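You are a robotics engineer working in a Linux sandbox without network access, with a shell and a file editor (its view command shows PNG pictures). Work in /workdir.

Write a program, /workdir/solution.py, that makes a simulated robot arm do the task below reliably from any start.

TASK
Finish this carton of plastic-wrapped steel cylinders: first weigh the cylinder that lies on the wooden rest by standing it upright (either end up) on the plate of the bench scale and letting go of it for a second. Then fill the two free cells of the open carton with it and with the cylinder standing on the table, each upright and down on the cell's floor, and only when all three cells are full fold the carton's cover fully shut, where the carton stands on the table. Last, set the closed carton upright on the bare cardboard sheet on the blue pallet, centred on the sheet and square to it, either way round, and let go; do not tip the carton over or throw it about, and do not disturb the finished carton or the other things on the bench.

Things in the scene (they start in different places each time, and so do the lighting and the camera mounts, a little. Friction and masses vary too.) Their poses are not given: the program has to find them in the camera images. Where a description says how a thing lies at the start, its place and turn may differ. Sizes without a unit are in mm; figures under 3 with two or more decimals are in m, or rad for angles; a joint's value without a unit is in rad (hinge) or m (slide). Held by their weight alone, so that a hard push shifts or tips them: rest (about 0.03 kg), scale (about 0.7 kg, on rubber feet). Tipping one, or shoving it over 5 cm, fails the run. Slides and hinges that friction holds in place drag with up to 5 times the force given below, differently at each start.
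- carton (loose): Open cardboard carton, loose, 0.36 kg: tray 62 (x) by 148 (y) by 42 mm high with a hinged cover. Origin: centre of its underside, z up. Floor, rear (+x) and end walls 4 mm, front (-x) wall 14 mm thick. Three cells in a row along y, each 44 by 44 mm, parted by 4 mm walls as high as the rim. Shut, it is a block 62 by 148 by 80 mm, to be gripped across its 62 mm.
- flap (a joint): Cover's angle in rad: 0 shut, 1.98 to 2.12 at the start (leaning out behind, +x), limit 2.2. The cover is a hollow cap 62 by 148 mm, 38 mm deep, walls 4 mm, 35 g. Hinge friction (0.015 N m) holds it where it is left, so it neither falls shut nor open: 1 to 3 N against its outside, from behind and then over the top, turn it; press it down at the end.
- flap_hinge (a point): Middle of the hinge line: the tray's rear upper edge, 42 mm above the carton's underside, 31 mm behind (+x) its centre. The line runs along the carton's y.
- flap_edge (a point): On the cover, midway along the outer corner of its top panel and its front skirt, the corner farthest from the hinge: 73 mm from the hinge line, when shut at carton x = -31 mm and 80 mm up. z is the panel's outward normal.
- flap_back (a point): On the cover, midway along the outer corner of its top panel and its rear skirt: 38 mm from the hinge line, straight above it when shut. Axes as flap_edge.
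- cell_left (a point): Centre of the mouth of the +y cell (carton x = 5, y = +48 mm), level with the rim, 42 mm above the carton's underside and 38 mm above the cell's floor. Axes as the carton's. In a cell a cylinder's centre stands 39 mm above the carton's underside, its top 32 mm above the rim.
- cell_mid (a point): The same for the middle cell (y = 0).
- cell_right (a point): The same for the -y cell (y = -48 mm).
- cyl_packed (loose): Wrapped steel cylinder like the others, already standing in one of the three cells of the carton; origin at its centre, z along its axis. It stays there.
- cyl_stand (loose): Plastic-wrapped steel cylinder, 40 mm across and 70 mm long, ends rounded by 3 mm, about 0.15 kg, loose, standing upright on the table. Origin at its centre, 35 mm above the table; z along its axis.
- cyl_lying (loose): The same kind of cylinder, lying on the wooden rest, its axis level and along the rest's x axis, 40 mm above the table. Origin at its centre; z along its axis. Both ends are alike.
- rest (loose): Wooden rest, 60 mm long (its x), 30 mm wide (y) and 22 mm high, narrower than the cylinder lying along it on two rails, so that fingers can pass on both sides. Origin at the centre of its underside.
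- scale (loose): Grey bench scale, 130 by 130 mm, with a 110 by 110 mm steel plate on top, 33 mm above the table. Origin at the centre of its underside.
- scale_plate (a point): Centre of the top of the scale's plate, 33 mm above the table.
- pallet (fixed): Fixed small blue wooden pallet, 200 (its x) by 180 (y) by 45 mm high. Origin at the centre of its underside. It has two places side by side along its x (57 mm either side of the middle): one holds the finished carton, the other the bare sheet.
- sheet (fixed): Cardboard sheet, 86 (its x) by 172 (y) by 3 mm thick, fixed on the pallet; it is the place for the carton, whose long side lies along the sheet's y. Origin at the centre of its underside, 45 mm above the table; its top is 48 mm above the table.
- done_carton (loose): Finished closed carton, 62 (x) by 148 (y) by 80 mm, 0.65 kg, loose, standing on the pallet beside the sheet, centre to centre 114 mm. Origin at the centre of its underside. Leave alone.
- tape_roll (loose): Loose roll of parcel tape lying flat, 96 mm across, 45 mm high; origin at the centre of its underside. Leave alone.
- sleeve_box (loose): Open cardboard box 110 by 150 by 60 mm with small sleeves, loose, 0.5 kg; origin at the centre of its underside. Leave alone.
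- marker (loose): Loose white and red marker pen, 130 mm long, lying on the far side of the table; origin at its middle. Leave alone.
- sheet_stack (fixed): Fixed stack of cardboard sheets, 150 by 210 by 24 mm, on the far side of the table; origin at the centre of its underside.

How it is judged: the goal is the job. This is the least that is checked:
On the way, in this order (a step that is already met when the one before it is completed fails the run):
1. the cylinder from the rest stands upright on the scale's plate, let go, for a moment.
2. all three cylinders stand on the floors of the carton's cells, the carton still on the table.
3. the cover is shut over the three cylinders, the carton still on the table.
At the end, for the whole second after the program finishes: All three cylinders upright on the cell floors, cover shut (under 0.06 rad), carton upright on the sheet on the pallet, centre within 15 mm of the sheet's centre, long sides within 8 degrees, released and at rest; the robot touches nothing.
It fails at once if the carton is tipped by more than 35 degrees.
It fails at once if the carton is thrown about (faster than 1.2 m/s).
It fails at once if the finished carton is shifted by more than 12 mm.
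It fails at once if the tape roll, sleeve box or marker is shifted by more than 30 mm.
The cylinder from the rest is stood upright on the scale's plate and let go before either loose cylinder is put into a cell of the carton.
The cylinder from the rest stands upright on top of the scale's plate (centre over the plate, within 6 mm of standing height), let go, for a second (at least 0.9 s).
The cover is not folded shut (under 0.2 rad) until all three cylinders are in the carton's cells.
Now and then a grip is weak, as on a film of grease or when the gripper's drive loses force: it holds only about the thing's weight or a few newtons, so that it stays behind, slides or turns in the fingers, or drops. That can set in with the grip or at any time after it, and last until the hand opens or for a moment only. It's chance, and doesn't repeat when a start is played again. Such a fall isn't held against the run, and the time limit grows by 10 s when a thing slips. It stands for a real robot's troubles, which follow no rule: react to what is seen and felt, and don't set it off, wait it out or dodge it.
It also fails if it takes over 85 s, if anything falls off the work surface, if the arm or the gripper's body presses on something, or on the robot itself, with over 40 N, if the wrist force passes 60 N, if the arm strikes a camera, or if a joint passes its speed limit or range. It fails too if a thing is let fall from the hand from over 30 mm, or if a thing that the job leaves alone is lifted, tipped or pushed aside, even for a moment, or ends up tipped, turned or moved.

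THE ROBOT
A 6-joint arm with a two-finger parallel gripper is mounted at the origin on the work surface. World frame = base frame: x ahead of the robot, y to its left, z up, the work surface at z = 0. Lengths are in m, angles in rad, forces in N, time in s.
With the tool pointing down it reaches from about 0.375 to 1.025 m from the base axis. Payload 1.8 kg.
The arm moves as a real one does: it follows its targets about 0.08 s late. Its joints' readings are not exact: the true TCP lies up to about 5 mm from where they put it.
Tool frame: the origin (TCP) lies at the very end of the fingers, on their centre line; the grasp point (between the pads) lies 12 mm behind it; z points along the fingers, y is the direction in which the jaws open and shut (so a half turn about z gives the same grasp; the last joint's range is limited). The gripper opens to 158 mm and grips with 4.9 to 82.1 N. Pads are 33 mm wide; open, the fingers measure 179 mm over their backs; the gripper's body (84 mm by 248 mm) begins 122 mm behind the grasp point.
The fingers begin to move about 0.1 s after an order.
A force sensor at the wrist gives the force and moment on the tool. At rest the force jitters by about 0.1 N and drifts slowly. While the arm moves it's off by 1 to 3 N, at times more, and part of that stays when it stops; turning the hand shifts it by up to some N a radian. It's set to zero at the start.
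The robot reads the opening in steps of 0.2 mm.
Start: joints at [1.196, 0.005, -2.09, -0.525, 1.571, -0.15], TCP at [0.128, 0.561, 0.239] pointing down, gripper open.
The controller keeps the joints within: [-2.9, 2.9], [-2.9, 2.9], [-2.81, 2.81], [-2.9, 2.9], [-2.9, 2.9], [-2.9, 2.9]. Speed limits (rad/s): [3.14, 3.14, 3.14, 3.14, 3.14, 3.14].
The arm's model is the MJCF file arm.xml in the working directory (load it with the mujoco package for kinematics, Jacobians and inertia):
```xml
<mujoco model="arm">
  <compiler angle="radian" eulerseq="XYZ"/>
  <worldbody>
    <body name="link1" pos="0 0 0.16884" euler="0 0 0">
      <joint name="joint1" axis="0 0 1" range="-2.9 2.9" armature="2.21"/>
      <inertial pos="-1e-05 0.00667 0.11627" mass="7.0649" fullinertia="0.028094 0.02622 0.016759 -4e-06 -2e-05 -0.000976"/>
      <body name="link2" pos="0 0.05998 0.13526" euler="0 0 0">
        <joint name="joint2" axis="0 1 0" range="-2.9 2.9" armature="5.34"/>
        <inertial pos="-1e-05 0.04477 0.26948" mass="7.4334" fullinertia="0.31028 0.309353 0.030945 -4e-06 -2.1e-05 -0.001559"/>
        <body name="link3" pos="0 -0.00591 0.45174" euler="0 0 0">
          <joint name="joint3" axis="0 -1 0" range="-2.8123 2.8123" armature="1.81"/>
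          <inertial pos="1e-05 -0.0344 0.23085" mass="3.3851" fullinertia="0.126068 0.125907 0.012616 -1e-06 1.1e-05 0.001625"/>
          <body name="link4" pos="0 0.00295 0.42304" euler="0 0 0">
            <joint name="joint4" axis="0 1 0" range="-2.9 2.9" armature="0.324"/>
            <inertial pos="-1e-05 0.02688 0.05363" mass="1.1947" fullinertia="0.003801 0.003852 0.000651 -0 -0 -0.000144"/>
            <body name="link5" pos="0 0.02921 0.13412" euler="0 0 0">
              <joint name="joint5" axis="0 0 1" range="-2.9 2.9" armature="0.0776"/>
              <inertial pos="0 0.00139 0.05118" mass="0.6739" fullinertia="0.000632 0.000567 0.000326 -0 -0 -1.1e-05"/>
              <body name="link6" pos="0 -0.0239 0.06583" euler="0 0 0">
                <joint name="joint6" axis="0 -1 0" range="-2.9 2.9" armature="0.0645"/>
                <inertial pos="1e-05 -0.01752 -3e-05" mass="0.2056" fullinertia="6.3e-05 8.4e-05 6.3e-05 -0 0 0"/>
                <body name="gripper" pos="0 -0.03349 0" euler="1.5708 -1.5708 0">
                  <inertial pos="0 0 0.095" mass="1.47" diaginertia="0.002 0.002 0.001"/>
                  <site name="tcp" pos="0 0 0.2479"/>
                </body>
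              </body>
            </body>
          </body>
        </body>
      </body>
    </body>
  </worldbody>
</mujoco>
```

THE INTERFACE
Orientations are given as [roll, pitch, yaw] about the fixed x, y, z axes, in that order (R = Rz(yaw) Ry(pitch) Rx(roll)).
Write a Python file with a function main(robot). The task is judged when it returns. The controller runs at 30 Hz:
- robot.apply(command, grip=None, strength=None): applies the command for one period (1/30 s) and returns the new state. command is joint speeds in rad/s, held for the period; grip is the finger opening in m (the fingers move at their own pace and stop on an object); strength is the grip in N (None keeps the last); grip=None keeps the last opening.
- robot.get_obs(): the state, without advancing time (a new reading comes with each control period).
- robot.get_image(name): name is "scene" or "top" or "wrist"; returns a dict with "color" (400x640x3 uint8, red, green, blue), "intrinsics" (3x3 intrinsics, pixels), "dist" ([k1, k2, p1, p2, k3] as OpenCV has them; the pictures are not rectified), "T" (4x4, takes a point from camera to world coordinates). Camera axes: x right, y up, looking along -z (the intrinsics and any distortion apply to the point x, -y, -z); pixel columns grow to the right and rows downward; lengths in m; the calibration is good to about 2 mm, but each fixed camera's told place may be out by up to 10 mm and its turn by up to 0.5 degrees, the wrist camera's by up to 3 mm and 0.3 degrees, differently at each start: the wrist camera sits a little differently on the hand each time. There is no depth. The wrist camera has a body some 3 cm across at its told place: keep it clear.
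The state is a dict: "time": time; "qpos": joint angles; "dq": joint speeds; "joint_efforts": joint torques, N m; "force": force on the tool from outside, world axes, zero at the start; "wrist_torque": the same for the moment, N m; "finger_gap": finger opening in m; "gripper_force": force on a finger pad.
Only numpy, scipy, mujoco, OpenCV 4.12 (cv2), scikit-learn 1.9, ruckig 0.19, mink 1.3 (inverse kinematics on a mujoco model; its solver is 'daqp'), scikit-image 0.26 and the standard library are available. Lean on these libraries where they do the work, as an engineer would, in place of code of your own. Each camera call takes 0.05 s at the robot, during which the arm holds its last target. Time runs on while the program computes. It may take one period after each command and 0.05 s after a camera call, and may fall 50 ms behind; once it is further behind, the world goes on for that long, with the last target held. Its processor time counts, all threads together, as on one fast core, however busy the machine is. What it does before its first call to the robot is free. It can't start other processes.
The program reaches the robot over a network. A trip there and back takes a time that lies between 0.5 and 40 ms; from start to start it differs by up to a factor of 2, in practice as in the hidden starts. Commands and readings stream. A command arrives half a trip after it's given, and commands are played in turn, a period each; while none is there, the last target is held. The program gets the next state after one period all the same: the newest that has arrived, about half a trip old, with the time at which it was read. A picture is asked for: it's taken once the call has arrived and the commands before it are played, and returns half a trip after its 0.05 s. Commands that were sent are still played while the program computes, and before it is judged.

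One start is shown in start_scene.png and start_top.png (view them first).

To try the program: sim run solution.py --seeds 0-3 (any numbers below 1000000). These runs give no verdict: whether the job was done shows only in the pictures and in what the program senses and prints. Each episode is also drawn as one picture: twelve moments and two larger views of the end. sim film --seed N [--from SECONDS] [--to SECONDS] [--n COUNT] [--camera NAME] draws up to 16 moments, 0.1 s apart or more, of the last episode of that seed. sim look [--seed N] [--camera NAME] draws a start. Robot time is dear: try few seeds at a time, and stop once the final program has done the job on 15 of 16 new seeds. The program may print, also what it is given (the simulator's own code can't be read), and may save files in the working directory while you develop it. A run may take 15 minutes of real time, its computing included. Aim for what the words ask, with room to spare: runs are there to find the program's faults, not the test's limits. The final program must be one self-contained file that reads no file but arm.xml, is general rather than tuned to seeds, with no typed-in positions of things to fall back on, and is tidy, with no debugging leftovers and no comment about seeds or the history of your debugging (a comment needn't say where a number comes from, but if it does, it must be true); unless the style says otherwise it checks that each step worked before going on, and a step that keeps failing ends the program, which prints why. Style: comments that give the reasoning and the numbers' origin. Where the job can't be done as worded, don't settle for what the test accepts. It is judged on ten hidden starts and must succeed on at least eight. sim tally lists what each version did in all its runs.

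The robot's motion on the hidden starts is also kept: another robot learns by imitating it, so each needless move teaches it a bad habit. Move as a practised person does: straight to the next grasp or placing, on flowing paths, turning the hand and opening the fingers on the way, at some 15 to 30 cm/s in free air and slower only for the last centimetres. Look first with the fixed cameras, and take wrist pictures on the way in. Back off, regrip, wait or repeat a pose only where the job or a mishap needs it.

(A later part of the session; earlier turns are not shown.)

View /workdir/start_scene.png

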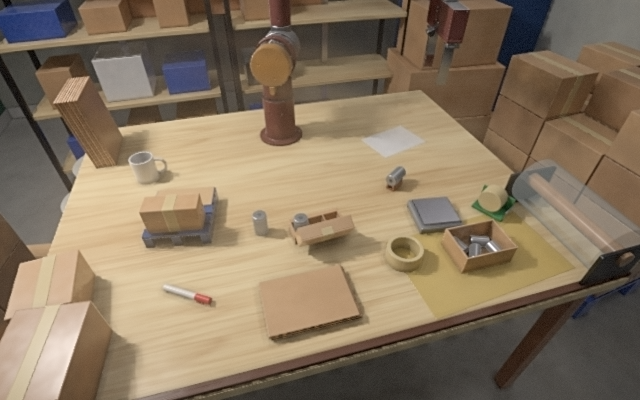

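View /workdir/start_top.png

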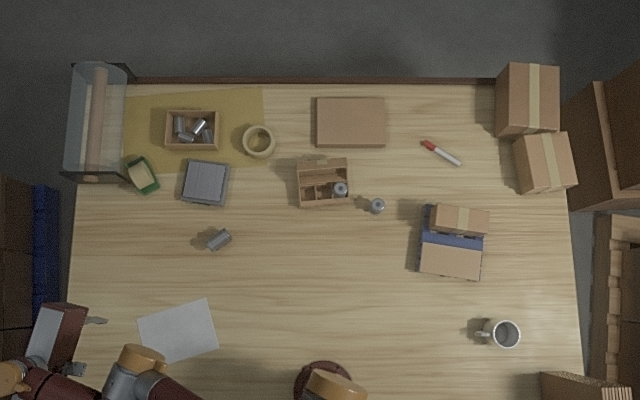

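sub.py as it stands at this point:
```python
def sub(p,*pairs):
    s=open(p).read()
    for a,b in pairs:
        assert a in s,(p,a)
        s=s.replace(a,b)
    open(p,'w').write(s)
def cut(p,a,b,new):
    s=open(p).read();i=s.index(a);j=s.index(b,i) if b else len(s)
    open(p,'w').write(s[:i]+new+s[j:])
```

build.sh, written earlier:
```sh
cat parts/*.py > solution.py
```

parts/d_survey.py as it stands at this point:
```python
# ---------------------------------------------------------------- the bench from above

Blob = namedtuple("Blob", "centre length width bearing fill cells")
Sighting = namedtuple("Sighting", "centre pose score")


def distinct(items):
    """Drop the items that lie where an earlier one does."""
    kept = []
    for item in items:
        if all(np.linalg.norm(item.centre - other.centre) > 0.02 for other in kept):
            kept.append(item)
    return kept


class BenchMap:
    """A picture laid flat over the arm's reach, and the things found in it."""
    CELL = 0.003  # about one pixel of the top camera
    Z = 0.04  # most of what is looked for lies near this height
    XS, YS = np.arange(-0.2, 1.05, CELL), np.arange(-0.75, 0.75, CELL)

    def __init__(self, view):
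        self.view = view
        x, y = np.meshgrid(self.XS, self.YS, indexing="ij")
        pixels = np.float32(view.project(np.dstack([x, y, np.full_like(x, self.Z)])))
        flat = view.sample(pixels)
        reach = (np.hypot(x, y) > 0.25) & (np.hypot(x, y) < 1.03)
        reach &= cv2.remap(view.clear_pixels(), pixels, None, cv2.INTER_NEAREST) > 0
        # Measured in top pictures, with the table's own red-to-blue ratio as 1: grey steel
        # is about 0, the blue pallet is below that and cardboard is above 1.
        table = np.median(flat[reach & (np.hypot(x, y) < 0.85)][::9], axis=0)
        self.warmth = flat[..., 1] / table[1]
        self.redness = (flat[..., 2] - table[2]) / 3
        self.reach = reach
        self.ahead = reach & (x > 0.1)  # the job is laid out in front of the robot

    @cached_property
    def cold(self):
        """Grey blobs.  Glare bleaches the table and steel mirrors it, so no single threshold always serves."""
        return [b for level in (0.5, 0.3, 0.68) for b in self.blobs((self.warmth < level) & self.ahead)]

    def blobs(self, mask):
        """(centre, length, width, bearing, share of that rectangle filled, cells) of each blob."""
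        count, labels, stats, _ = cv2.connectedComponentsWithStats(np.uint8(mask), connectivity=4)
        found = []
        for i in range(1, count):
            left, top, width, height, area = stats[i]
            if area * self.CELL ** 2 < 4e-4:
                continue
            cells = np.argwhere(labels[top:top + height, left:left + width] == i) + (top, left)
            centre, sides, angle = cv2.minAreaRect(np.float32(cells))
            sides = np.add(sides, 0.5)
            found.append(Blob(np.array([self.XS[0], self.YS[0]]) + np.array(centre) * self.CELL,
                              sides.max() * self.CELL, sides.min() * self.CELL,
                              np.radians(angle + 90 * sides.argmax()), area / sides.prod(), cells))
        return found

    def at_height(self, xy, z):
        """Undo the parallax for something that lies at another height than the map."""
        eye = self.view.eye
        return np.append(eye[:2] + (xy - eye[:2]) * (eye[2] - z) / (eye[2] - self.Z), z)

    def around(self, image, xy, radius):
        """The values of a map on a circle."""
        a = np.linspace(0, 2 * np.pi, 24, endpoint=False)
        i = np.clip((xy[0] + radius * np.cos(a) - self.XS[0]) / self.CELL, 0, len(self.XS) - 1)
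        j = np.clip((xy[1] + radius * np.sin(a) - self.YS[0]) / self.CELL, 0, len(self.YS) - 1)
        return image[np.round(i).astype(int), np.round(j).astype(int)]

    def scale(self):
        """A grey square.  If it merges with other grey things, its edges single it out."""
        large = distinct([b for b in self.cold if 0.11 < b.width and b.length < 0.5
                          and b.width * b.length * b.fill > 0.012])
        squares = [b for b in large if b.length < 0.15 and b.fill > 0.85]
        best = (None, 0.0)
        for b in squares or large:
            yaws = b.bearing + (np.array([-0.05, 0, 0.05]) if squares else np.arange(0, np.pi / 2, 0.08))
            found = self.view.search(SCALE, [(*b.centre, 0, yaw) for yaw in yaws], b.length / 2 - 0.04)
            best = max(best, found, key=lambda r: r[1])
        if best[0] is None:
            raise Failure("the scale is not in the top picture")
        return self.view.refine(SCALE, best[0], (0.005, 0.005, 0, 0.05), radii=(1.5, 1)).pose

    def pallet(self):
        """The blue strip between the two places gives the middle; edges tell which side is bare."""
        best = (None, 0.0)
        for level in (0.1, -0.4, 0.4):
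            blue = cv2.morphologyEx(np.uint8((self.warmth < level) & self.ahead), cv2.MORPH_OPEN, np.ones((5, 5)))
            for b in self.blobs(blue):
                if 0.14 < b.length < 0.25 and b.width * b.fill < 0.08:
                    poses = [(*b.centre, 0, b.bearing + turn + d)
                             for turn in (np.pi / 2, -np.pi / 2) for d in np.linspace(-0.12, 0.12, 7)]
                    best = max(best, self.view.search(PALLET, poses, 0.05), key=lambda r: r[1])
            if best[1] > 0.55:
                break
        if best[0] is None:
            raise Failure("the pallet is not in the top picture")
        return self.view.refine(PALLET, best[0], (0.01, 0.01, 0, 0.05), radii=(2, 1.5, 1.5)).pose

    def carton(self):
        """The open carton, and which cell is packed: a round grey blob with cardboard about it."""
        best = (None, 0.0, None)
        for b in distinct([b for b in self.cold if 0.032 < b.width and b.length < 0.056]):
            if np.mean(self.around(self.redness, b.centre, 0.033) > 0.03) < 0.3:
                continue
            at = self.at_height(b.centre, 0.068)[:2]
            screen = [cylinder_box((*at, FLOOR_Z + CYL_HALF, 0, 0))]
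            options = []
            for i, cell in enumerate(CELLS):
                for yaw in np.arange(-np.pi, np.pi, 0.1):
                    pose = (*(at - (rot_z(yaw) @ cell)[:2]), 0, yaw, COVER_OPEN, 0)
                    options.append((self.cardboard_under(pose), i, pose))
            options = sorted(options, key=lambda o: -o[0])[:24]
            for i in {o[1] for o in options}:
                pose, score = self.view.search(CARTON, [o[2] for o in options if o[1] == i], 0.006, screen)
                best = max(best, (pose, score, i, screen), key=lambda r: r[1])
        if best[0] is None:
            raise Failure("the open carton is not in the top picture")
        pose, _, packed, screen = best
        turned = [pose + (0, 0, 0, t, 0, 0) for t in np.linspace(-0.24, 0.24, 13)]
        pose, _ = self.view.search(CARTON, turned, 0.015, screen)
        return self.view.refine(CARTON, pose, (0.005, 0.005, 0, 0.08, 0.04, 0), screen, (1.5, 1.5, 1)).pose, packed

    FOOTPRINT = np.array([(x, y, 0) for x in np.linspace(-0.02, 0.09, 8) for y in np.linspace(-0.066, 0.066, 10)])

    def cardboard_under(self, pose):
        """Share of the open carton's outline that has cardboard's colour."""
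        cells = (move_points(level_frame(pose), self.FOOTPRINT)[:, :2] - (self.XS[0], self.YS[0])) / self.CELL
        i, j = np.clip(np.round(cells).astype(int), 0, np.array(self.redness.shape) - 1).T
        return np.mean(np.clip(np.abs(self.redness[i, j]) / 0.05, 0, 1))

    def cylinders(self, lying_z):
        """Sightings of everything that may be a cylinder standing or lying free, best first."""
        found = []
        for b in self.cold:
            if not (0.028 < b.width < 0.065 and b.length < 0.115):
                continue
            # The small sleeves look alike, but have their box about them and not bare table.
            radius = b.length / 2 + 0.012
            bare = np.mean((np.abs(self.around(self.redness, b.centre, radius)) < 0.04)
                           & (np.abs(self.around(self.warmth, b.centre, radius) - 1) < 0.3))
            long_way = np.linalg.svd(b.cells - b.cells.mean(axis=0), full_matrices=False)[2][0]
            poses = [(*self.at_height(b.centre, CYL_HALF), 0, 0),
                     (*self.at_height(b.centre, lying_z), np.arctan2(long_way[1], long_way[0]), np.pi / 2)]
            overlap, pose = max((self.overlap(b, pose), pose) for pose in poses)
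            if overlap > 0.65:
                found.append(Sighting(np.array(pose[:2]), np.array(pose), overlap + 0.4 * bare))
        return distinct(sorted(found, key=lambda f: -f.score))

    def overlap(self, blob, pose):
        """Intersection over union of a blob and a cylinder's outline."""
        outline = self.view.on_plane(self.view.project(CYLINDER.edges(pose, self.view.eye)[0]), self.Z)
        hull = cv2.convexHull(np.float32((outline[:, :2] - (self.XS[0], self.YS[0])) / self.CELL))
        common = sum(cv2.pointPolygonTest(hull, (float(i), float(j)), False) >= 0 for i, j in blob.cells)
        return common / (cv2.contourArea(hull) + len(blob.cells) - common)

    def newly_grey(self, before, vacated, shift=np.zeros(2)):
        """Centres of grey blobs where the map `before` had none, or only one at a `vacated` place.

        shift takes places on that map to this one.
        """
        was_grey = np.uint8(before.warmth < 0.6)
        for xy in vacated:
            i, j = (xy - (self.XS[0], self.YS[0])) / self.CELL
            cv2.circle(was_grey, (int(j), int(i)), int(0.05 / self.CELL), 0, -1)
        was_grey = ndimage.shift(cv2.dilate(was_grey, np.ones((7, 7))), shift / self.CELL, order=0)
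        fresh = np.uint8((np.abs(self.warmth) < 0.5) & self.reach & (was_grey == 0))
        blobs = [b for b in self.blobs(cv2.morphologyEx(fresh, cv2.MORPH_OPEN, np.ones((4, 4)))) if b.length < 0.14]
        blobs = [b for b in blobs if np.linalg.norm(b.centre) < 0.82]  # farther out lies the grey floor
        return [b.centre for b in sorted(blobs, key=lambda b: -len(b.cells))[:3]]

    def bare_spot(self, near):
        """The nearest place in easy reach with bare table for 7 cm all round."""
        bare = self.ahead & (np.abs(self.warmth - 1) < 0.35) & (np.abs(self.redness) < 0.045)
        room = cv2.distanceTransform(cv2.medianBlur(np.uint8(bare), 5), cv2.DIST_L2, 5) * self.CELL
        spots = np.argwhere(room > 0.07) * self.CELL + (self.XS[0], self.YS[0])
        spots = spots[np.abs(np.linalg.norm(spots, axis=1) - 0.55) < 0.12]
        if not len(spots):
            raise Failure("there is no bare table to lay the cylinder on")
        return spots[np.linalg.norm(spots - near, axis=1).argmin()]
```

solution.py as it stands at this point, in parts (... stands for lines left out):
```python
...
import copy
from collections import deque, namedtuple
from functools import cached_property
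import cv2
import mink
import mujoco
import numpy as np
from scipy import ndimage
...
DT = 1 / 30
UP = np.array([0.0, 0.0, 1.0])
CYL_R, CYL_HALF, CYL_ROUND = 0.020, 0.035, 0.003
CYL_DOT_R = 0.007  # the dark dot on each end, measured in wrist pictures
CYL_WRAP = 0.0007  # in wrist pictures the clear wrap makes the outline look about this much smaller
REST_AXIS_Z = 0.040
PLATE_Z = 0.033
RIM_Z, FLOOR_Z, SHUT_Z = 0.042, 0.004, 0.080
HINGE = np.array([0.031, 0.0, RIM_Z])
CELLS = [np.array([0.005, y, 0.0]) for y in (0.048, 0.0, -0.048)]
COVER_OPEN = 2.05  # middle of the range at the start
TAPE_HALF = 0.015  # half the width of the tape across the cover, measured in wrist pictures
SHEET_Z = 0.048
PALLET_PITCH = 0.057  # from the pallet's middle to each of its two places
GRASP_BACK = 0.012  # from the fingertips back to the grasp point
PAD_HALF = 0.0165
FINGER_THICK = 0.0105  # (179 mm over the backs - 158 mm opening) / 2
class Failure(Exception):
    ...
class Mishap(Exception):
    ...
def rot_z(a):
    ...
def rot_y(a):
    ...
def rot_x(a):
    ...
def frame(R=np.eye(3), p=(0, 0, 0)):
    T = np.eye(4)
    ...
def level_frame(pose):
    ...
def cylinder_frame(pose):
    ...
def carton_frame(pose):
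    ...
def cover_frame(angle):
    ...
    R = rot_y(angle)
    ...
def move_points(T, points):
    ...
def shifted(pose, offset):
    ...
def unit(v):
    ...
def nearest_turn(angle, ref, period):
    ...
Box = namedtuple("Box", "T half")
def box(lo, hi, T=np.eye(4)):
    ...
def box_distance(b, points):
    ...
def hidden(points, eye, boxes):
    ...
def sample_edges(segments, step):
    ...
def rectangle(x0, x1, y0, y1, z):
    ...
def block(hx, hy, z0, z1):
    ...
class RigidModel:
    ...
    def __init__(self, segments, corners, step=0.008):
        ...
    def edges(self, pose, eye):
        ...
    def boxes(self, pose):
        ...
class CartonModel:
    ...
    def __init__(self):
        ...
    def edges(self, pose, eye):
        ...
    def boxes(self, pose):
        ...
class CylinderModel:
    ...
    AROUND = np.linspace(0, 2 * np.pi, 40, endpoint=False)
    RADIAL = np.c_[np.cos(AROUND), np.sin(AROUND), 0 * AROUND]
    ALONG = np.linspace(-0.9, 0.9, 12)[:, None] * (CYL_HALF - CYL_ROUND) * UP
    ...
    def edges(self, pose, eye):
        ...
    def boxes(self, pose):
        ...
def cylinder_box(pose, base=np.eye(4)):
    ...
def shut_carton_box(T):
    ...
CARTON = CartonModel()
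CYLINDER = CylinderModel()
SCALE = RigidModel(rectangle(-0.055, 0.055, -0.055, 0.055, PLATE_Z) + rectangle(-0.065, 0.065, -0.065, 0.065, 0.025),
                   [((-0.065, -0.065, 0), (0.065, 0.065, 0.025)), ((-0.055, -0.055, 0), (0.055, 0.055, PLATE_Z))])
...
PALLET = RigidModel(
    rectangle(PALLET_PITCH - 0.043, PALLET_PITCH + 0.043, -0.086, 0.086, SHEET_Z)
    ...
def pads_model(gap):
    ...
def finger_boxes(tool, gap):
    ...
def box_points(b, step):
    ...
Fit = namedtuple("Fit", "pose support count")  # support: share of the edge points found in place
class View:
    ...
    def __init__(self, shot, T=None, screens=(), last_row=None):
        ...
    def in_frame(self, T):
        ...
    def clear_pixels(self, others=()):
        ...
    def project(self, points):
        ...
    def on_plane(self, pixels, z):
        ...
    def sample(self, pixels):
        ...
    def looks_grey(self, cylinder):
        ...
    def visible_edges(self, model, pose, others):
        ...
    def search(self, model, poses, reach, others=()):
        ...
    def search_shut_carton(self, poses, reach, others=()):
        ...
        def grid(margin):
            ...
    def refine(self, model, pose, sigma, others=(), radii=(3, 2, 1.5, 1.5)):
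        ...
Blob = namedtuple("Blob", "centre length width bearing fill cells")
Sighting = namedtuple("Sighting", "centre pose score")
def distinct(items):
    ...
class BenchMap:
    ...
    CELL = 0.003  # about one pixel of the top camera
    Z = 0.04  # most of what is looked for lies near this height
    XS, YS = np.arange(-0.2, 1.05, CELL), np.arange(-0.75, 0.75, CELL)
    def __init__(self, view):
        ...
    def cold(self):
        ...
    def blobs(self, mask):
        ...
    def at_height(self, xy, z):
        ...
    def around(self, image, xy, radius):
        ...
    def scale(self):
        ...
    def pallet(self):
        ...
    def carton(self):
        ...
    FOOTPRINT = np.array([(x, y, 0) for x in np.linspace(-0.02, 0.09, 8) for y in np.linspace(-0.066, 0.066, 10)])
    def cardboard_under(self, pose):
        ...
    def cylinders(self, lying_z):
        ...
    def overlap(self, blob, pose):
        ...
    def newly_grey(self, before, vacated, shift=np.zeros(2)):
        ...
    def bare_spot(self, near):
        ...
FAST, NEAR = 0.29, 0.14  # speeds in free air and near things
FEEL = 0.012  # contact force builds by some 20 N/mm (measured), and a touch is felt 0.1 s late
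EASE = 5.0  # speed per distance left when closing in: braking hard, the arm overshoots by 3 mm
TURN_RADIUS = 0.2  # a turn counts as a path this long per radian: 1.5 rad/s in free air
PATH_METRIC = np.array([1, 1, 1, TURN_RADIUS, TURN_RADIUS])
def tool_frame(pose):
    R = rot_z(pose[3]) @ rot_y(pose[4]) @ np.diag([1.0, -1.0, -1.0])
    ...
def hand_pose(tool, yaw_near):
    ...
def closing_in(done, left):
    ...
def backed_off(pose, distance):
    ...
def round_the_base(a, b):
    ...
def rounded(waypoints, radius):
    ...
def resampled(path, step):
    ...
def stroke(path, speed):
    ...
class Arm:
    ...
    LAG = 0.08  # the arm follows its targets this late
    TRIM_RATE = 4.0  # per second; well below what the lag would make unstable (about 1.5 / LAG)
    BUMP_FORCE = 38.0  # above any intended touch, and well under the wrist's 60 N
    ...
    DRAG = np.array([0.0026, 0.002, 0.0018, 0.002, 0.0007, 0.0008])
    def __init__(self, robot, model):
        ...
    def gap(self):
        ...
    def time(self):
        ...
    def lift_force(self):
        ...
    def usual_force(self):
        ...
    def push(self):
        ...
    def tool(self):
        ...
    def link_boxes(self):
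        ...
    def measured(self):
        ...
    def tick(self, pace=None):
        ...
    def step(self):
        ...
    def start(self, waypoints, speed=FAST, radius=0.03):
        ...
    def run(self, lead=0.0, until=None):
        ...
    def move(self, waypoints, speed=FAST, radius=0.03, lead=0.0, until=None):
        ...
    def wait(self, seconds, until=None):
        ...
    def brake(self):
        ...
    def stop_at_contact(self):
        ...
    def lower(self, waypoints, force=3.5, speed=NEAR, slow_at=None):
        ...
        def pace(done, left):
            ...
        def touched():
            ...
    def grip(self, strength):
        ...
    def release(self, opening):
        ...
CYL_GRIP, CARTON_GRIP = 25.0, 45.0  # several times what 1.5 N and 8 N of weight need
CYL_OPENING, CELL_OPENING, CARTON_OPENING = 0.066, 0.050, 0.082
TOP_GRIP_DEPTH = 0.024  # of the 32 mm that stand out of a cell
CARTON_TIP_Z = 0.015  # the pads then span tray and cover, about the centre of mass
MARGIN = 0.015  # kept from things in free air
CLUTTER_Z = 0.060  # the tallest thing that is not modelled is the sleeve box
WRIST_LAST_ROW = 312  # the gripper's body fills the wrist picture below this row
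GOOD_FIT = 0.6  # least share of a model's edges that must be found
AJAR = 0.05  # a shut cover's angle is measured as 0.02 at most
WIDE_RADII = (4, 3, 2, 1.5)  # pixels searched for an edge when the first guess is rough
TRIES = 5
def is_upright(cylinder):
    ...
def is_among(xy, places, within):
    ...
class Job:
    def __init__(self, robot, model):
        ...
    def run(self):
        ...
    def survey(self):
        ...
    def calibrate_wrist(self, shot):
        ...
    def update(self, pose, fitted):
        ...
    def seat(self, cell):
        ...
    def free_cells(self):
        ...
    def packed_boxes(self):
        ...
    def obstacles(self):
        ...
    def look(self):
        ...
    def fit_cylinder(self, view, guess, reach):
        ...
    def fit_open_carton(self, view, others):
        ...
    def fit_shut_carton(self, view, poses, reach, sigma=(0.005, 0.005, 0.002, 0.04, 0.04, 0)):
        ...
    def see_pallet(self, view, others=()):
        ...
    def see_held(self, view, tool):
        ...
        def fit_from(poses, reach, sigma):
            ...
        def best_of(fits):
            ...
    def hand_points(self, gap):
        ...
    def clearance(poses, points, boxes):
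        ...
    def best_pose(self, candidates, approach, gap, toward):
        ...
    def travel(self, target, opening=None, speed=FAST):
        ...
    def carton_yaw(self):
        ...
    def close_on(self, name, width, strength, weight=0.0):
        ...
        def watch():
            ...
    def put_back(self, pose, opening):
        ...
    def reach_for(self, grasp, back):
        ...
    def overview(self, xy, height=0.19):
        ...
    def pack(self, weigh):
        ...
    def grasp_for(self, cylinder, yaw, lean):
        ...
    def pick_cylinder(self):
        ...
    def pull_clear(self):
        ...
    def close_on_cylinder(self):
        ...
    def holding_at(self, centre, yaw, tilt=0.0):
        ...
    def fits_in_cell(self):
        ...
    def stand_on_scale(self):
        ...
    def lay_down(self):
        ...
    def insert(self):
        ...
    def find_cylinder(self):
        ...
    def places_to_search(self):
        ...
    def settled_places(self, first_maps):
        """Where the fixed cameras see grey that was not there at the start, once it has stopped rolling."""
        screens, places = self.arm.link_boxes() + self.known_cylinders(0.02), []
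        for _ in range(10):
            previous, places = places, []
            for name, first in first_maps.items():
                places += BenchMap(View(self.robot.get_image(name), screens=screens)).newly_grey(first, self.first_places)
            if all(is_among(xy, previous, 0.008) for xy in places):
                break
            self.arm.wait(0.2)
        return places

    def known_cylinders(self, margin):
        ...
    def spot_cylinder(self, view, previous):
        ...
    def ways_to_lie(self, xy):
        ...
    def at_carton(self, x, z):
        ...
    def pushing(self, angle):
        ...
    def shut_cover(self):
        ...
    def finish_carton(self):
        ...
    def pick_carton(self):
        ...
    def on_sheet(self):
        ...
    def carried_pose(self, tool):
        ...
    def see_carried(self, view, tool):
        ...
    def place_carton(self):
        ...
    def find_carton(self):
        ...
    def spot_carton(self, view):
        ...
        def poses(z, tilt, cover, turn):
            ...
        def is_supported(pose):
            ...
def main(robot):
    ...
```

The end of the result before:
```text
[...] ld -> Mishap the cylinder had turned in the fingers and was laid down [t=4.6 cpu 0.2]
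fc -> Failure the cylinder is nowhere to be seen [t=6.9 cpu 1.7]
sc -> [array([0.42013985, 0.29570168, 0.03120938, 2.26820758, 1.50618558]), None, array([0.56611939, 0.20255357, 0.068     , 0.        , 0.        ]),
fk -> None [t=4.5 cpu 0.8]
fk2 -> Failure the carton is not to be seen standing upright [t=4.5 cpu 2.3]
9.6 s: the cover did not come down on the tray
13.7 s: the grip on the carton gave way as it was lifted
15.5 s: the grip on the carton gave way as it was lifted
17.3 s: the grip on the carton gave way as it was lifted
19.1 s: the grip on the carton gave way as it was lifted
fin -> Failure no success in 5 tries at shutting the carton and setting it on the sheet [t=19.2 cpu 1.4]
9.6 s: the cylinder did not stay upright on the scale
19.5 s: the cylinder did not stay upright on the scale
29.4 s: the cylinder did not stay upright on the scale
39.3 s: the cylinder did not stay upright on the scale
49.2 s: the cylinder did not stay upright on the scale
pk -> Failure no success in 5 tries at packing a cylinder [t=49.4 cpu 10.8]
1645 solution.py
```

```bash
cd /workdir && python - <<'E'
from sub import sub
sub('parts/f_job.py',("""                places += BenchMap(View(self.robot.get_image(name), screens=screens)).newly_grey(first, self.first_places)
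""","""                now = BenchMap(View(self.robot.get_image(name), screens=screens))
                places += now.newly_grey(first, self.first_places)
"""))
E
sh build.sh; sim run solution.py --seeds 100-103
```

```text
seed 100: ran (31.27 s, 0.09 s of it while the program computed)
  peaks (forces smoothed over 0.04 s; joint_speed as a share of its limit): {'wrist_N': 15.85, 'joint_speed': 0.42}
  printed:
    done: the carton is 1.8 mm and 0.0 degrees off the sheet's middle
seed 101: ran (28.99 s, 0.1 s of it while the program computed)
  peaks (forces smoothed over 0.04 s; joint_speed as a share of its limit): {'wrist_N': 14.11, 'joint_speed': 0.39}
  printed:
    done: the carton is 2.3 mm and 0.1 degrees off the sheet's middle
seed 102: ran (29.82 s, 0.1 s of it while the program computed)
  peaks (forces smoothed over 0.04 s; joint_speed as a share of its limit): {'wrist_N': 15.77, 'joint_speed': 0.4}
  printed:
    done: the carton is 2.2 mm and 0.4 degrees off the sheet's middle
seed 103: ran (1.54 s, 0.07 s of it while the program computed)
  peaks (forces smoothed over 0.04 s; joint_speed as a share of its limit): {'wrist_N': 0.28, 'joint_speed': 0.0}
  printed:
    stopped: the two loose cylinders are not both in the top picture
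seed 100 drawn, picture: /workdir/pics/film_53_100.png
seed 101 drawn, picture: /workdir/pics/film_53_101.png
seed 102 drawn, picture: /workdir/pics/film_53_102.png
4 run
```

```bash
cd /workdir && cat ttop.py; ls data | grep -v run_ | head -5; ls *.py; cat snap*.py 2>/dev/null | head -30; sim look --seed 103 --camera top
```

View /workdir/pics/film_53_100.png

```text
import pickle,glob,time,sys
from solution import *
from viz import *
np.set_printoptions(precision=3,suppress=True,linewidth=200)
ims=[]
S=[pickle.load(open(f,'rb'))['top'] for f in sorted(glob.glob('data/snap*'))]
for s in S:
  t=time.process_time()
  v=View(s);b=BenchMap(v);sc=b.scale();t1=time.process_time();pa=b.pallet();t2=time.process_time();ca,i=b.carton();t3=time.process_time();cy=b.cylinders(.04)
  print(np.diff([t,t1,t2,t3,time.process_time()]),sc[:2],pa,ca,i,[(round(float(c.score),2),int(c.pose[4])) for c in cy])
claim0
claim1
claim2
snap_1799215783.76.pkl
snap_1799215783.81.pkl
dev.py
dev_tail.py
joints.py
show.py
snap.py
solution.py
sub.py
t.py
t1.py
t2.py
t3.py
theld.py
tmock.py
tpad.py
trace.py
tshut.py
ttop.py
ttrack.py
viz.py
import pickle,time,numpy as np
def main(robot):
    d={n:robot.get_image(n) for n in("top","scene","wrist")}
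    d['obs']=robot.get_obs()
    pickle.dump(d,open(f'data/snap_{time.time():.2f}.pkl','wb'))
picture: /workdir/pics/look_11.png
```

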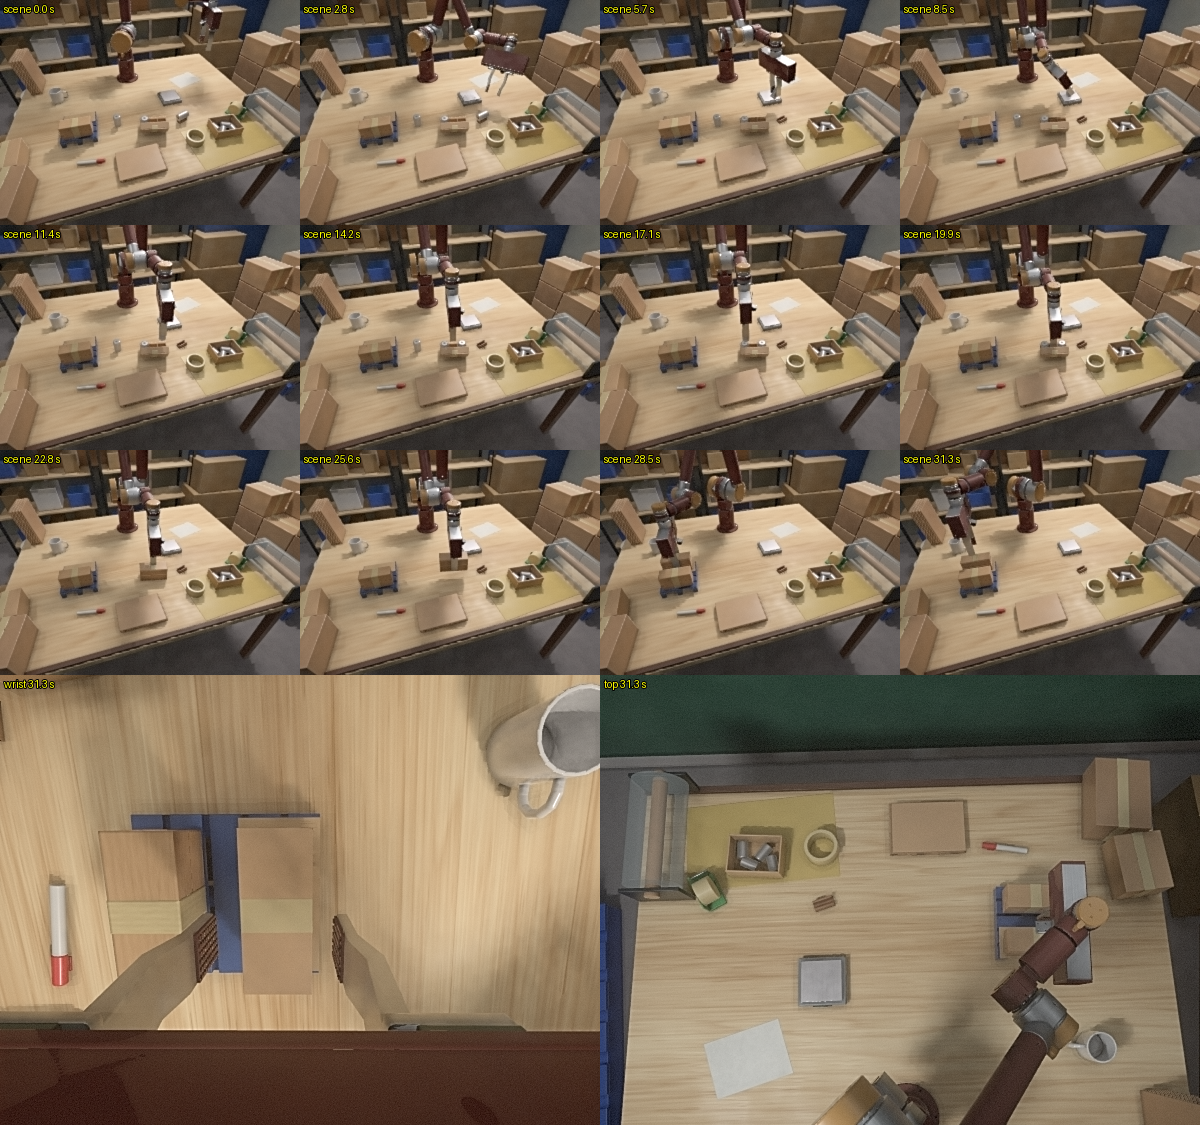

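```bash
cd /workdir && sim run snap.py --seeds 103 | tail -2; ls data/snap* | tail -1; sim run snap.py --seeds 200-229 | tail -1; python ttop.py | tail -31 | cut -c26-
```

View /workdir/pics/look_11.png

```text
  peaks (forces smoothed over 0.04 s; joint_speed as a share of its limit): {'wrist_N': 0.28, 'joint_speed': 0.0}
1 run
data/snap_1799219877.82.pkl
30 run
 [0.545 0.326] [ 0.414 -0.229  0.     2.963] [ 0.604 -0.031  0.    -0.083  2.086  0.   ] 2 [(1.35, 0), (1.06, 0)]
 [0.312 0.301] [ 0.424 -0.243  0.     3.163] [ 0.575 -0.041  0.    -0.066  2.011  0.   ] 2 [(1.29, 0), (1.24, 1), (0.97, 0)]
 [0.389 0.243] [ 0.439 -0.359  0.     2.957] [ 0.54   0.001  0.    -0.315  2.061  0.   ] 2 [(1.19, 0), (1.18, 1), (0.92, 0)]
 [0.301 0.363] [ 0.553 -0.27   0.     3.117] [0.565 0.114 0.    0.086 2.057 0.   ] 2 [(1.35, 1), (1.24, 0), (1.07, 0)]
 [0.476 0.358] [ 0.452 -0.275  0.     0.107] [0.535 0.004 0.    0.083 2.053 0.   ] 2 [(1.33, 1), (1.25, 0), (1.07, 0), (0.76, 0)]
 [0.558 0.318] [ 0.524 -0.206  0.    -0.139] [0.594 0.138 0.    0.083 2.069 0.   ] 2 [(1.31, 1), (1.28, 0), (1.04, 1), (1.02, 0)]
 [0.637 0.221] [ 0.529 -0.233  0.     3.125] [ 0.504  0.003  0.    -0.2    2.062  0.   ] 2 [(1.31, 1), (1.26, 0), (1.11, 0), (0.92, 1)]
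 [0.531 0.233] [ 0.396 -0.375  0.     0.074] [ 0.49  -0.03   0.    -0.307  1.991  0.   ] 2 [(1.28, 1), (1.24, 0), (0.95, 0)]
 [0.547 0.295] [ 0.523 -0.348  0.     0.173] [ 0.538 -0.076  0.    -0.359  2.021  0.   ] 2 [(1.28, 1), (1.27, 0), (0.9, 0), (0.69, 1)]
 [0.436 0.14 ] [ 0.397 -0.333  0.    -0.172] [ 0.559 -0.024  0.    -0.112  2.082  0.   ] 2 [(1.31, 1), (1.28, 0), (0.96, 0)]
 [0.44  0.196] [ 0.414 -0.286  0.     0.042] [ 0.561  0.009  0.    -0.352  2.003  0.   ] 2 [(1.3, 0), (1.19, 1), (0.96, 0), (0.72, 1)]
 [0.346 0.23 ] [ 0.426 -0.353  0.     0.177] [ 0.617 -0.013  0.     0.026  1.982  0.   ] 2 [(1.32, 1), (1.28, 0), (1.06, 0)]
 [0.588 0.368] [ 0.496 -0.282  0.    -0.146] [0.459 0.027 0.    0.107 2.031 0.   ] 2 [(1.33, 1), (1.3, 0), (1.12, 0)]
 [0.569 0.286] [ 0.445 -0.406  0.     0.149] [0.574 0.116 0.    0.17  2.03  0.   ] 2 [(1.28, 1), (1.24, 0), (1.0, 0)]
 [0.636 0.277] [ 0.553 -0.269  0.     3.196] [ 0.588 -0.033  0.    -0.316  2.049  0.   ] 2 [(1.3, 1), (1.27, 0), (0.94, 0), (0.77, 1), (0.74, 1)]
 [0.417 0.324] [ 0.507 -0.387  0.     2.993] [0.611 0.037 0.    0.023 2.006 0.   ] 2 [(1.29, 0), (1.29, 1), (0.88, 0)]
 [0.369 0.224] [ 0.386 -0.351  0.    -0.061] [ 0.538 -0.076  0.    -0.114  2.053  0.   ] 2 [(1.28, 1), (1.2, 0), (0.99, 0)]
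 [0.616 0.228] [ 0.381 -0.392  0.     3.135] [0.448 0.112 0.    0.266 2.002 0.   ] 2 [(1.3, 1), (1.28, 0), (1.06, 0), (1.02, 1)]
 [0.431 0.206] [ 0.528 -0.349  0.     3.074] [ 0.473 -0.029  0.    -0.26   2.012  0.   ] 2 [(1.28, 0), (1.21, 1), (0.91, 0)]
 [0.389 0.173] [ 0.488 -0.23   0.     3.201] [0.539 0.105 0.    0.162 2.081 0.   ] 2 [(1.31, 1), (1.25, 0), (1.0, 0)]
 [0.56  0.332] [ 0.51  -0.373  0.     0.115] [0.535 0.069 0.    0.11  2.013 0.   ] 2 [(1.33, 1), (1.27, 0), (0.98, 0)]
 [0.341 0.284] [ 0.51  -0.391  0.     3.112] [0.482 0.114 0.    0.257 2.018 0.   ] 2 [(1.31, 1), (1.26, 0), (1.06, 0)]
 [0.613 0.299] [ 0.411 -0.282  0.     3.065] [ 0.578 -0.055  0.    -0.047  2.036  0.   ] 2 [(1.23, 0), (1.17, 1), (0.96, 0)]
 [0.627 0.275] [ 0.554 -0.341  0.    -0.104] [ 0.543  0.003  0.    -0.031  2.072  0.   ] 2 [(1.31, 1), (1.23, 0), (0.97, 0)]
 [0.368 0.322] [ 0.453 -0.355  0.     0.141] [ 0.554  0.027  0.    -0.254  2.062  0.   ] 2 [(1.25, 0), (1.23, 1), (0.91, 0)]
 [0.429 0.26 ] [ 0.411 -0.334  0.    -0.076] [ 0.598  0.025  0.    -0.099  2.063  0.   ] 2 [(1.34, 0), (1.3, 1), (0.91, 0), (0.7, 1)]
 [0.292 0.352] [ 0.585 -0.408  0.     3.193] [0.488 0.065 0.    0.016 2.054 0.   ] 2 [(1.32, 1), (1.26, 0), (1.03, 0)]
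 [0.434 0.132] [ 0.543 -0.21   0.     0.01 ] [0.6   0.059 0.    0.185 2.056 0.   ] 2 [(1.3, 1), (1.3, 0), (0.99, 0)]
 [0.497 0.387] [ 0.559 -0.281  0.     3.051] [0.599 0.066 0.    0.056 2.076 0.   ] 2 [(1.32, 1), (1.29, 0), (1.04, 0)]
 [0.376 0.203] [ 0.461 -0.326  0.     0.1  ] [ 0.56   0.053  0.    -0.088  2.072  0.   ] 2 [(1.28, 1), (1.26, 0), (1.02, 0), (0.94, 0)]
 [0.672 0.232] [ 0.403 -0.418  0.     0.004] [0.47  0.142 0.    0.076 2.059 0.   ] 2 [(1.31, 1), (1.31, 0), (1.05, 0), (0.83, 1)]
```

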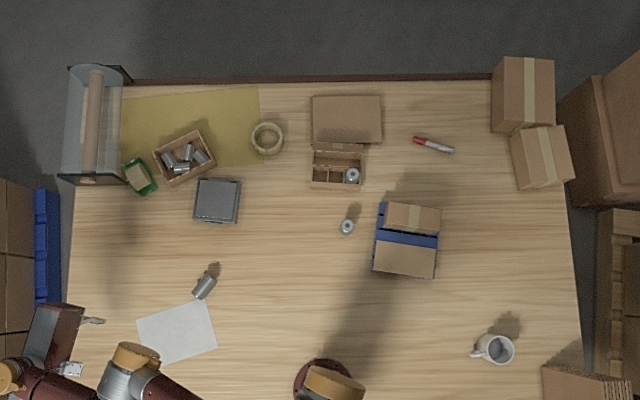

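```bash
cd /workdir && python - <<'E'
from sub import sub
sub('parts/d_survey.py',
("        self.warmth = flat[..., 1] / table[1]\n","        self.brightness = flat[..., 0]\n        self.warmth = flat[..., 1] / table[1]\n"),
("""    def cylinders(self, lying_z):""",'''    def split_off(self, blob):
        """What is left of a large blob without its broad, even part: the paper or the scale's plate."""
        inside = np.zeros(self.warmth.shape, bool)
        inside[tuple(blob.cells.T)] = True
        even = np.uint8(inside & (np.abs(self.brightness - np.median(self.brightness[inside])) < 0.12))
        broad = cv2.dilate(cv2.morphologyEx(even, cv2.MORPH_OPEN, np.ones((9, 9))), np.ones((3, 3)))
        return self.blobs(cv2.morphologyEx(np.uint8(inside & (broad == 0)), cv2.MORPH_OPEN, np.ones((5, 5))))

    def cylinders(self, lying_z):'''),
("""        found = []
        for b in self.cold:
            if not (0.028""","""        found = []
        merged = [b for b in self.cold if 0.11 < b.width and b.length < 0.4 and b.fill < 0.93]
        for b in self.cold + [part for whole in merged for part in self.split_off(whole)]:
            if not (0.028"""))
E
sh build.sh; cat > t4.py <<'E'
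import pickle,glob,time
from solution import *
np.set_printoptions(precision=3,suppress=True,linewidth=200)
ims=[]
for k,f in enumerate(sorted(glob.glob('data/snap*'))):
  s=pickle.load(open(f,'rb'))['top']; v=View(s); b=BenchMap(v); b.cold; t=time.process_time(); cy=b.cylinders(.04); t=time.process_time()-t
  ly=[c for c in cy if c.pose[4]>1]
  if not ly: print(k,'NONE'); continue
  p=ly[0].pose; out=[]
  col=np.median(s['color'][tuple(np.int32(v.project(np.array([[.15+a,.39+c,0] for a in(-.02,0,.02) for c in (-.02,0,.02)])))[:,::-1].T)],axis=0)
  for d in (0.03,0.0,-0.02):   # paper painted under the cylinder, its edge d from the cylinder's centre
    im=s['color'].copy(); e=v.on_plane(v.project(p[:3]),0)[0]
    m=np.zeros(im.shape[:2],np.uint8); cv2.fillConvexPoly(m,np.int32(v.project(e+np.array([(-d,-.1,0),(-d,.1,0),(-d-.15,.1,0),(-d-.15,-.1,0)]))),1)
    cv2.fillConvexPoly(m,cv2.convexHull(np.int32(np.round(v.project(CYLINDER.edges(p,v.eye)[0])))),0); im[m>0]=col
    c2=[c for c in BenchMap(View(dict(s,color=im))).cylinders(.04) if c.pose[4]>1]
    out.append(f"{c2[0].score:.2f}/{np.linalg.norm(c2[0].centre-p[:2])*1000:.0f}/{nearest_turn(c2[0].pose[3]-p[3],0,np.pi):+.2f}" if c2 else 'none')
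  print(k,f'{t:.2f}',p[:2],[(round(float(c.score),2),int(c.pose[4])) for c in cy],out)
E
python t4.py
```

```text
0 0.23 [0.535 0.195] [(1.33, 1), (1.22, 0), (1.03, 1), (0.94, 0), (0.88, 0)] ['1.19/2/-0.02', '1.12/0/-0.05', '1.05/1/-0.08']
1 0.09 [0.423 0.257] [(1.32, 1), (1.32, 0), (0.89, 0)] ['1.01/1/-0.00', '1.11/1/+0.01', 'none']
2 0.11 [0.53 0.41] [(1.29, 1), (1.27, 0), (1.02, 0), (0.7, 1)] ['1.12/1/-0.06', '1.07/3/+0.00', '0.99/5/-0.04']
3 0.11 [0.544 0.228] [(1.25, 1), (1.22, 0), (0.9, 0)] ['1.10/2/+0.00', '1.05/3/-0.05', '1.00/2/-0.02']
4 0.10 [0.414 0.333] [(1.31, 1), (1.28, 0), (0.99, 0)] ['1.16/0/+0.00', '1.09/2/+0.00', 'none']
5 0.12 [0.582 0.215] [(1.3, 1), (1.29, 0), (0.99, 0)] ['1.13/2/+0.06', '1.06/1/-0.04', '0.99/2/-0.10']
6 0.11 [0.454 0.241] [(1.31, 1), (1.27, 0), (1.08, 0)] ['0.96/1/-0.03', '0.86/1/-0.03', '0.79/1/-0.03']
7 0.11 [0.378 0.366] [(1.3, 1), (1.26, 0), (1.07, 0), (0.82, 0)] ['1.13/1/-0.03', '1.10/4/-0.02', '0.93/5/-0.17']
8 0.11 [0.487 0.309] [(1.32, 1), (1.29, 0), (0.99, 0), (0.98, 0)] ['none', 'none', 'none']
9 0.10 [0.594 0.378] [(1.24, 0), (1.18, 1), (0.78, 0)] ['1.05/1/-0.00', '1.03/3/-0.03', 'none']
10 0.18 [0.481 0.34 ] [(1.35, 0), (1.32, 1), (1.05, 0), (0.97, 1)] ['1.17/1/-0.03', '1.11/1/-0.02', '0.95/646/+1.15']
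11 0.11 [0.422 0.21 ] [(1.31, 1), (1.29, 0), (0.97, 0), (0.69, 0)] ['1.13/0/-0.01', '1.07/6/-0.02', '0.96/3/-0.27']
12 0.11 [0.473 0.379] [(1.32, 1), (1.27, 0), (0.95, 0)] ['1.16/0/-0.05', '1.10/1/-0.08', '0.81/2/-0.03']
13 0.14 [0.432 0.309] [(1.31, 1), (1.29, 0), (1.04, 0), (0.94, 0), (0.89, 1)] ['1.10/0/-0.08', '1.04/4/-0.00', '0.89/297/-0.33']
14 0.09 [0.36  0.356] [(1.32, 1), (1.25, 0), (1.08, 0)] ['1.16/1/-0.07', '1.05/4/-0.15', '1.01/761/-0.84']
15 0.11 [0.463 0.336] [(1.33, 1), (1.32, 0), (0.96, 0)] ['1.15/1/+0.02', '1.10/1/+0.03', 'none']
16 0.12 [0.477 0.139] [(1.33, 1), (1.26, 0), (0.99, 1), (0.93, 0)] ['1.14/1/-0.00', '1.10/1/-0.01', '0.98/717/-0.02']
17 0.11 [0.359 0.263] [(1.31, 0), (1.3, 1), (0.97, 1), (0.89, 0)] ['0.99/0/-0.01', '0.97/568/-0.83', '0.97/568/-0.83']
18 0.10 [0.453 0.24 ] [(1.34, 0), (1.23, 1), (1.1, 0), (1.07, 0)] ['1.12/0/-0.04', '1.06/1/-0.03', '0.94/2/-0.23']
19 0.18 [0.435 0.177] [(1.27, 0), (1.24, 1), (0.94, 0), (0.92, 0)] ['1.11/0/+0.00', '1.02/2/-0.02', '0.99/1/-0.15']
20 0.12 [0.288 0.355] [(1.35, 0), (1.17, 1), (1.06, 0)] ['1.19/3/-0.04', '1.09/3/-0.08', '0.97/5/-0.03']
21 0.14 [0.595 0.315] [(1.29, 0), (1.24, 1), (0.97, 0)] ['1.07/2/+0.02', '1.03/2/-0.03', 'none']
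22 0.12 [0.608 0.273] [(1.19, 0), (1.18, 1), (0.92, 0)] ['0.98/3/+0.03', '0.97/2/-0.02', '0.70/1/-0.01']
23 0.12 [0.469 0.413] [(1.35, 1), (1.24, 0), (1.07, 0)] ['none', 'none', 'none']
24 0.12 [0.521 0.184] [(1.33, 1), (1.25, 0), (1.07, 0), (0.76, 0)] ['1.14/2/+0.00', '1.10/2/-0.05', '1.03/761/-0.38']
25 0.12 [0.409 0.212] [(1.31, 1), (1.28, 0), (1.04, 1), (1.02, 0)] ['1.13/1/-0.01', '1.07/2/+0.02', '1.07/552/-0.91']
26 0.13 [0.312 0.349] [(1.31, 1), (1.26, 0), (1.11, 0), (0.92, 1)] ['1.17/2/-0.03', '1.11/3/-0.12', '0.98/3/-0.02']
27 0.12 [0.388 0.271] [(1.28, 1), (1.24, 0), (0.95, 0)] ['1.13/0/-0.00', '1.04/4/+0.06', '0.81/0/-0.01']
28 0.11 [0.366 0.231] [(1.28, 1), (1.27, 0), (0.9, 0), (0.69, 1)] ['0.95/1/-0.02', '0.69/363/+1.31', '0.69/363/+1.31']
29 0.11 [0.425 0.29 ] [(1.31, 1), (1.28, 0), (0.96, 0), (0.88, 1)] ['none', '1.07/1/-0.13', '0.93/2/+0.00']
30 0.13 [0.602 0.26 ] [(1.3, 0), (1.19, 1), (0.96, 0), (0.72, 1)] ['1.07/2/-0.02', '0.95/3/+0.01', '0.86/2/+0.04']
31 0.14 [0.475 0.216] [(1.32, 1), (1.28, 0), (1.06, 0), (0.99, 0)] ['1.18/1/-0.01', '1.06/2/-0.02', '0.93/2/+0.08']
32 0.10 [0.349 0.221] [(1.33, 1), (1.3, 0), (1.12, 0)] ['1.01/0/-0.01', 'none', 'none']
33 0.15 [0.437 0.152] [(1.28, 1), (1.24, 0), (1.15, 0), (1.0, 0)] ['1.13/1/-0.02', '1.05/0/-0.03', 'none']
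34 0.16 [0.469 0.254] [(1.3, 1), (1.27, 0), (0.94, 0), (0.77, 1), (0.74, 1)] ['1.14/0/-0.05', '1.05/3/-0.03', '0.95/2/-0.03']
35 0.14 [0.536 0.19 ] [(1.29, 0), (1.29, 1), (1.09, 1), (0.88, 0), (0.79, 0)] ['1.09/631/-0.88', '1.09/631/-0.88', '1.09/631/-0.88']
36 0.12 [0.561 0.199] [(1.28, 1), (1.2, 0), (0.99, 0), (0.95, 0)] ['1.15/1/+0.03', '1.05/2/-0.02', '0.98/1/-0.08']
37 0.12 [0.379 0.336] [(1.3, 1), (1.28, 0), (1.06, 0), (1.02, 1)] ['1.19/1/-0.00', '1.11/3/+0.04', '1.02/881/-0.72']
38 0.10 [0.449 0.427] [(1.28, 0), (1.21, 1), (0.91, 0)] ['1.08/1/-0.04', '0.99/2/-0.12', '0.81/1/-0.00']
39 0.15 [0.439 0.379] [(1.31, 1), (1.25, 0), (1.0, 0)] ['1.14/3/-0.02', '1.09/5/+0.01', '0.94/5/+0.16']
40 0.14 [0.312 0.279] [(1.33, 1), (1.27, 0), (0.98, 0)] ['1.20/0/+0.01', '1.13/1/-0.02', '1.07/1/-0.09']
41 0.11 [0.487 0.323] [(1.31, 1), (1.26, 0), (1.06, 0)] ['1.09/2/+0.03', '1.06/2/+0.00', '1.01/3/-0.03']
42 0.12 [0.321 0.375] [(1.23, 0), (1.17, 1), (0.96, 0), (0.94, 1)] ['1.00/1/-0.06', '1.01/8/-0.01', '0.94/599/+0.59']
43 0.09 [0.455 0.21 ] [(1.31, 1), (1.23, 0), (0.97, 0)] ['1.16/0/+0.00', '1.08/3/-0.00', 'none']
44 0.16 [0.628 0.19 ] [(1.25, 0), (1.23, 1), (1.03, 1), (0.91, 0)] ['1.04/1/+0.00', '0.99/615/-0.24', '0.99/615/-0.24']
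45 0.13 [0.436 0.401] [(1.34, 0), (1.3, 1), (0.91, 0), (0.7, 1)] ['0.70/218/+1.38', '1.09/3/-0.08', '1.01/1/+0.04']
46 0.11 [0.464 0.228] [(1.32, 1), (1.26, 0), (1.03, 0)] ['1.06/1/-0.00', 'none', 'none']
47 0.12 [0.468 0.3  ] [(1.3, 1), (1.3, 0), (0.99, 0)] ['1.14/1/-0.03', '1.09/2/-0.08', '0.95/3/-0.04']
48 0.10 [0.471 0.221] [(1.32, 1), (1.29, 0), (1.04, 0)] ['1.13/1/-0.06', '1.08/3/-0.00', '0.93/2/-0.23']
49 0.16 [0.511 0.303] [(1.28, 1), (1.26, 0), (1.17, 1), (1.02, 0), (0.95, 1), (0.94, 0)] ['1.16/687/-0.37', '1.16/687/-0.37', '1.16/687/-0.37']
50 0.11 [0.512 0.334] [(1.31, 1), (1.31, 0), (1.05, 0), (0.83, 1)] ['1.12/2/+0.04', '1.06/1/-0.03', '0.85/344/+0.13']
```

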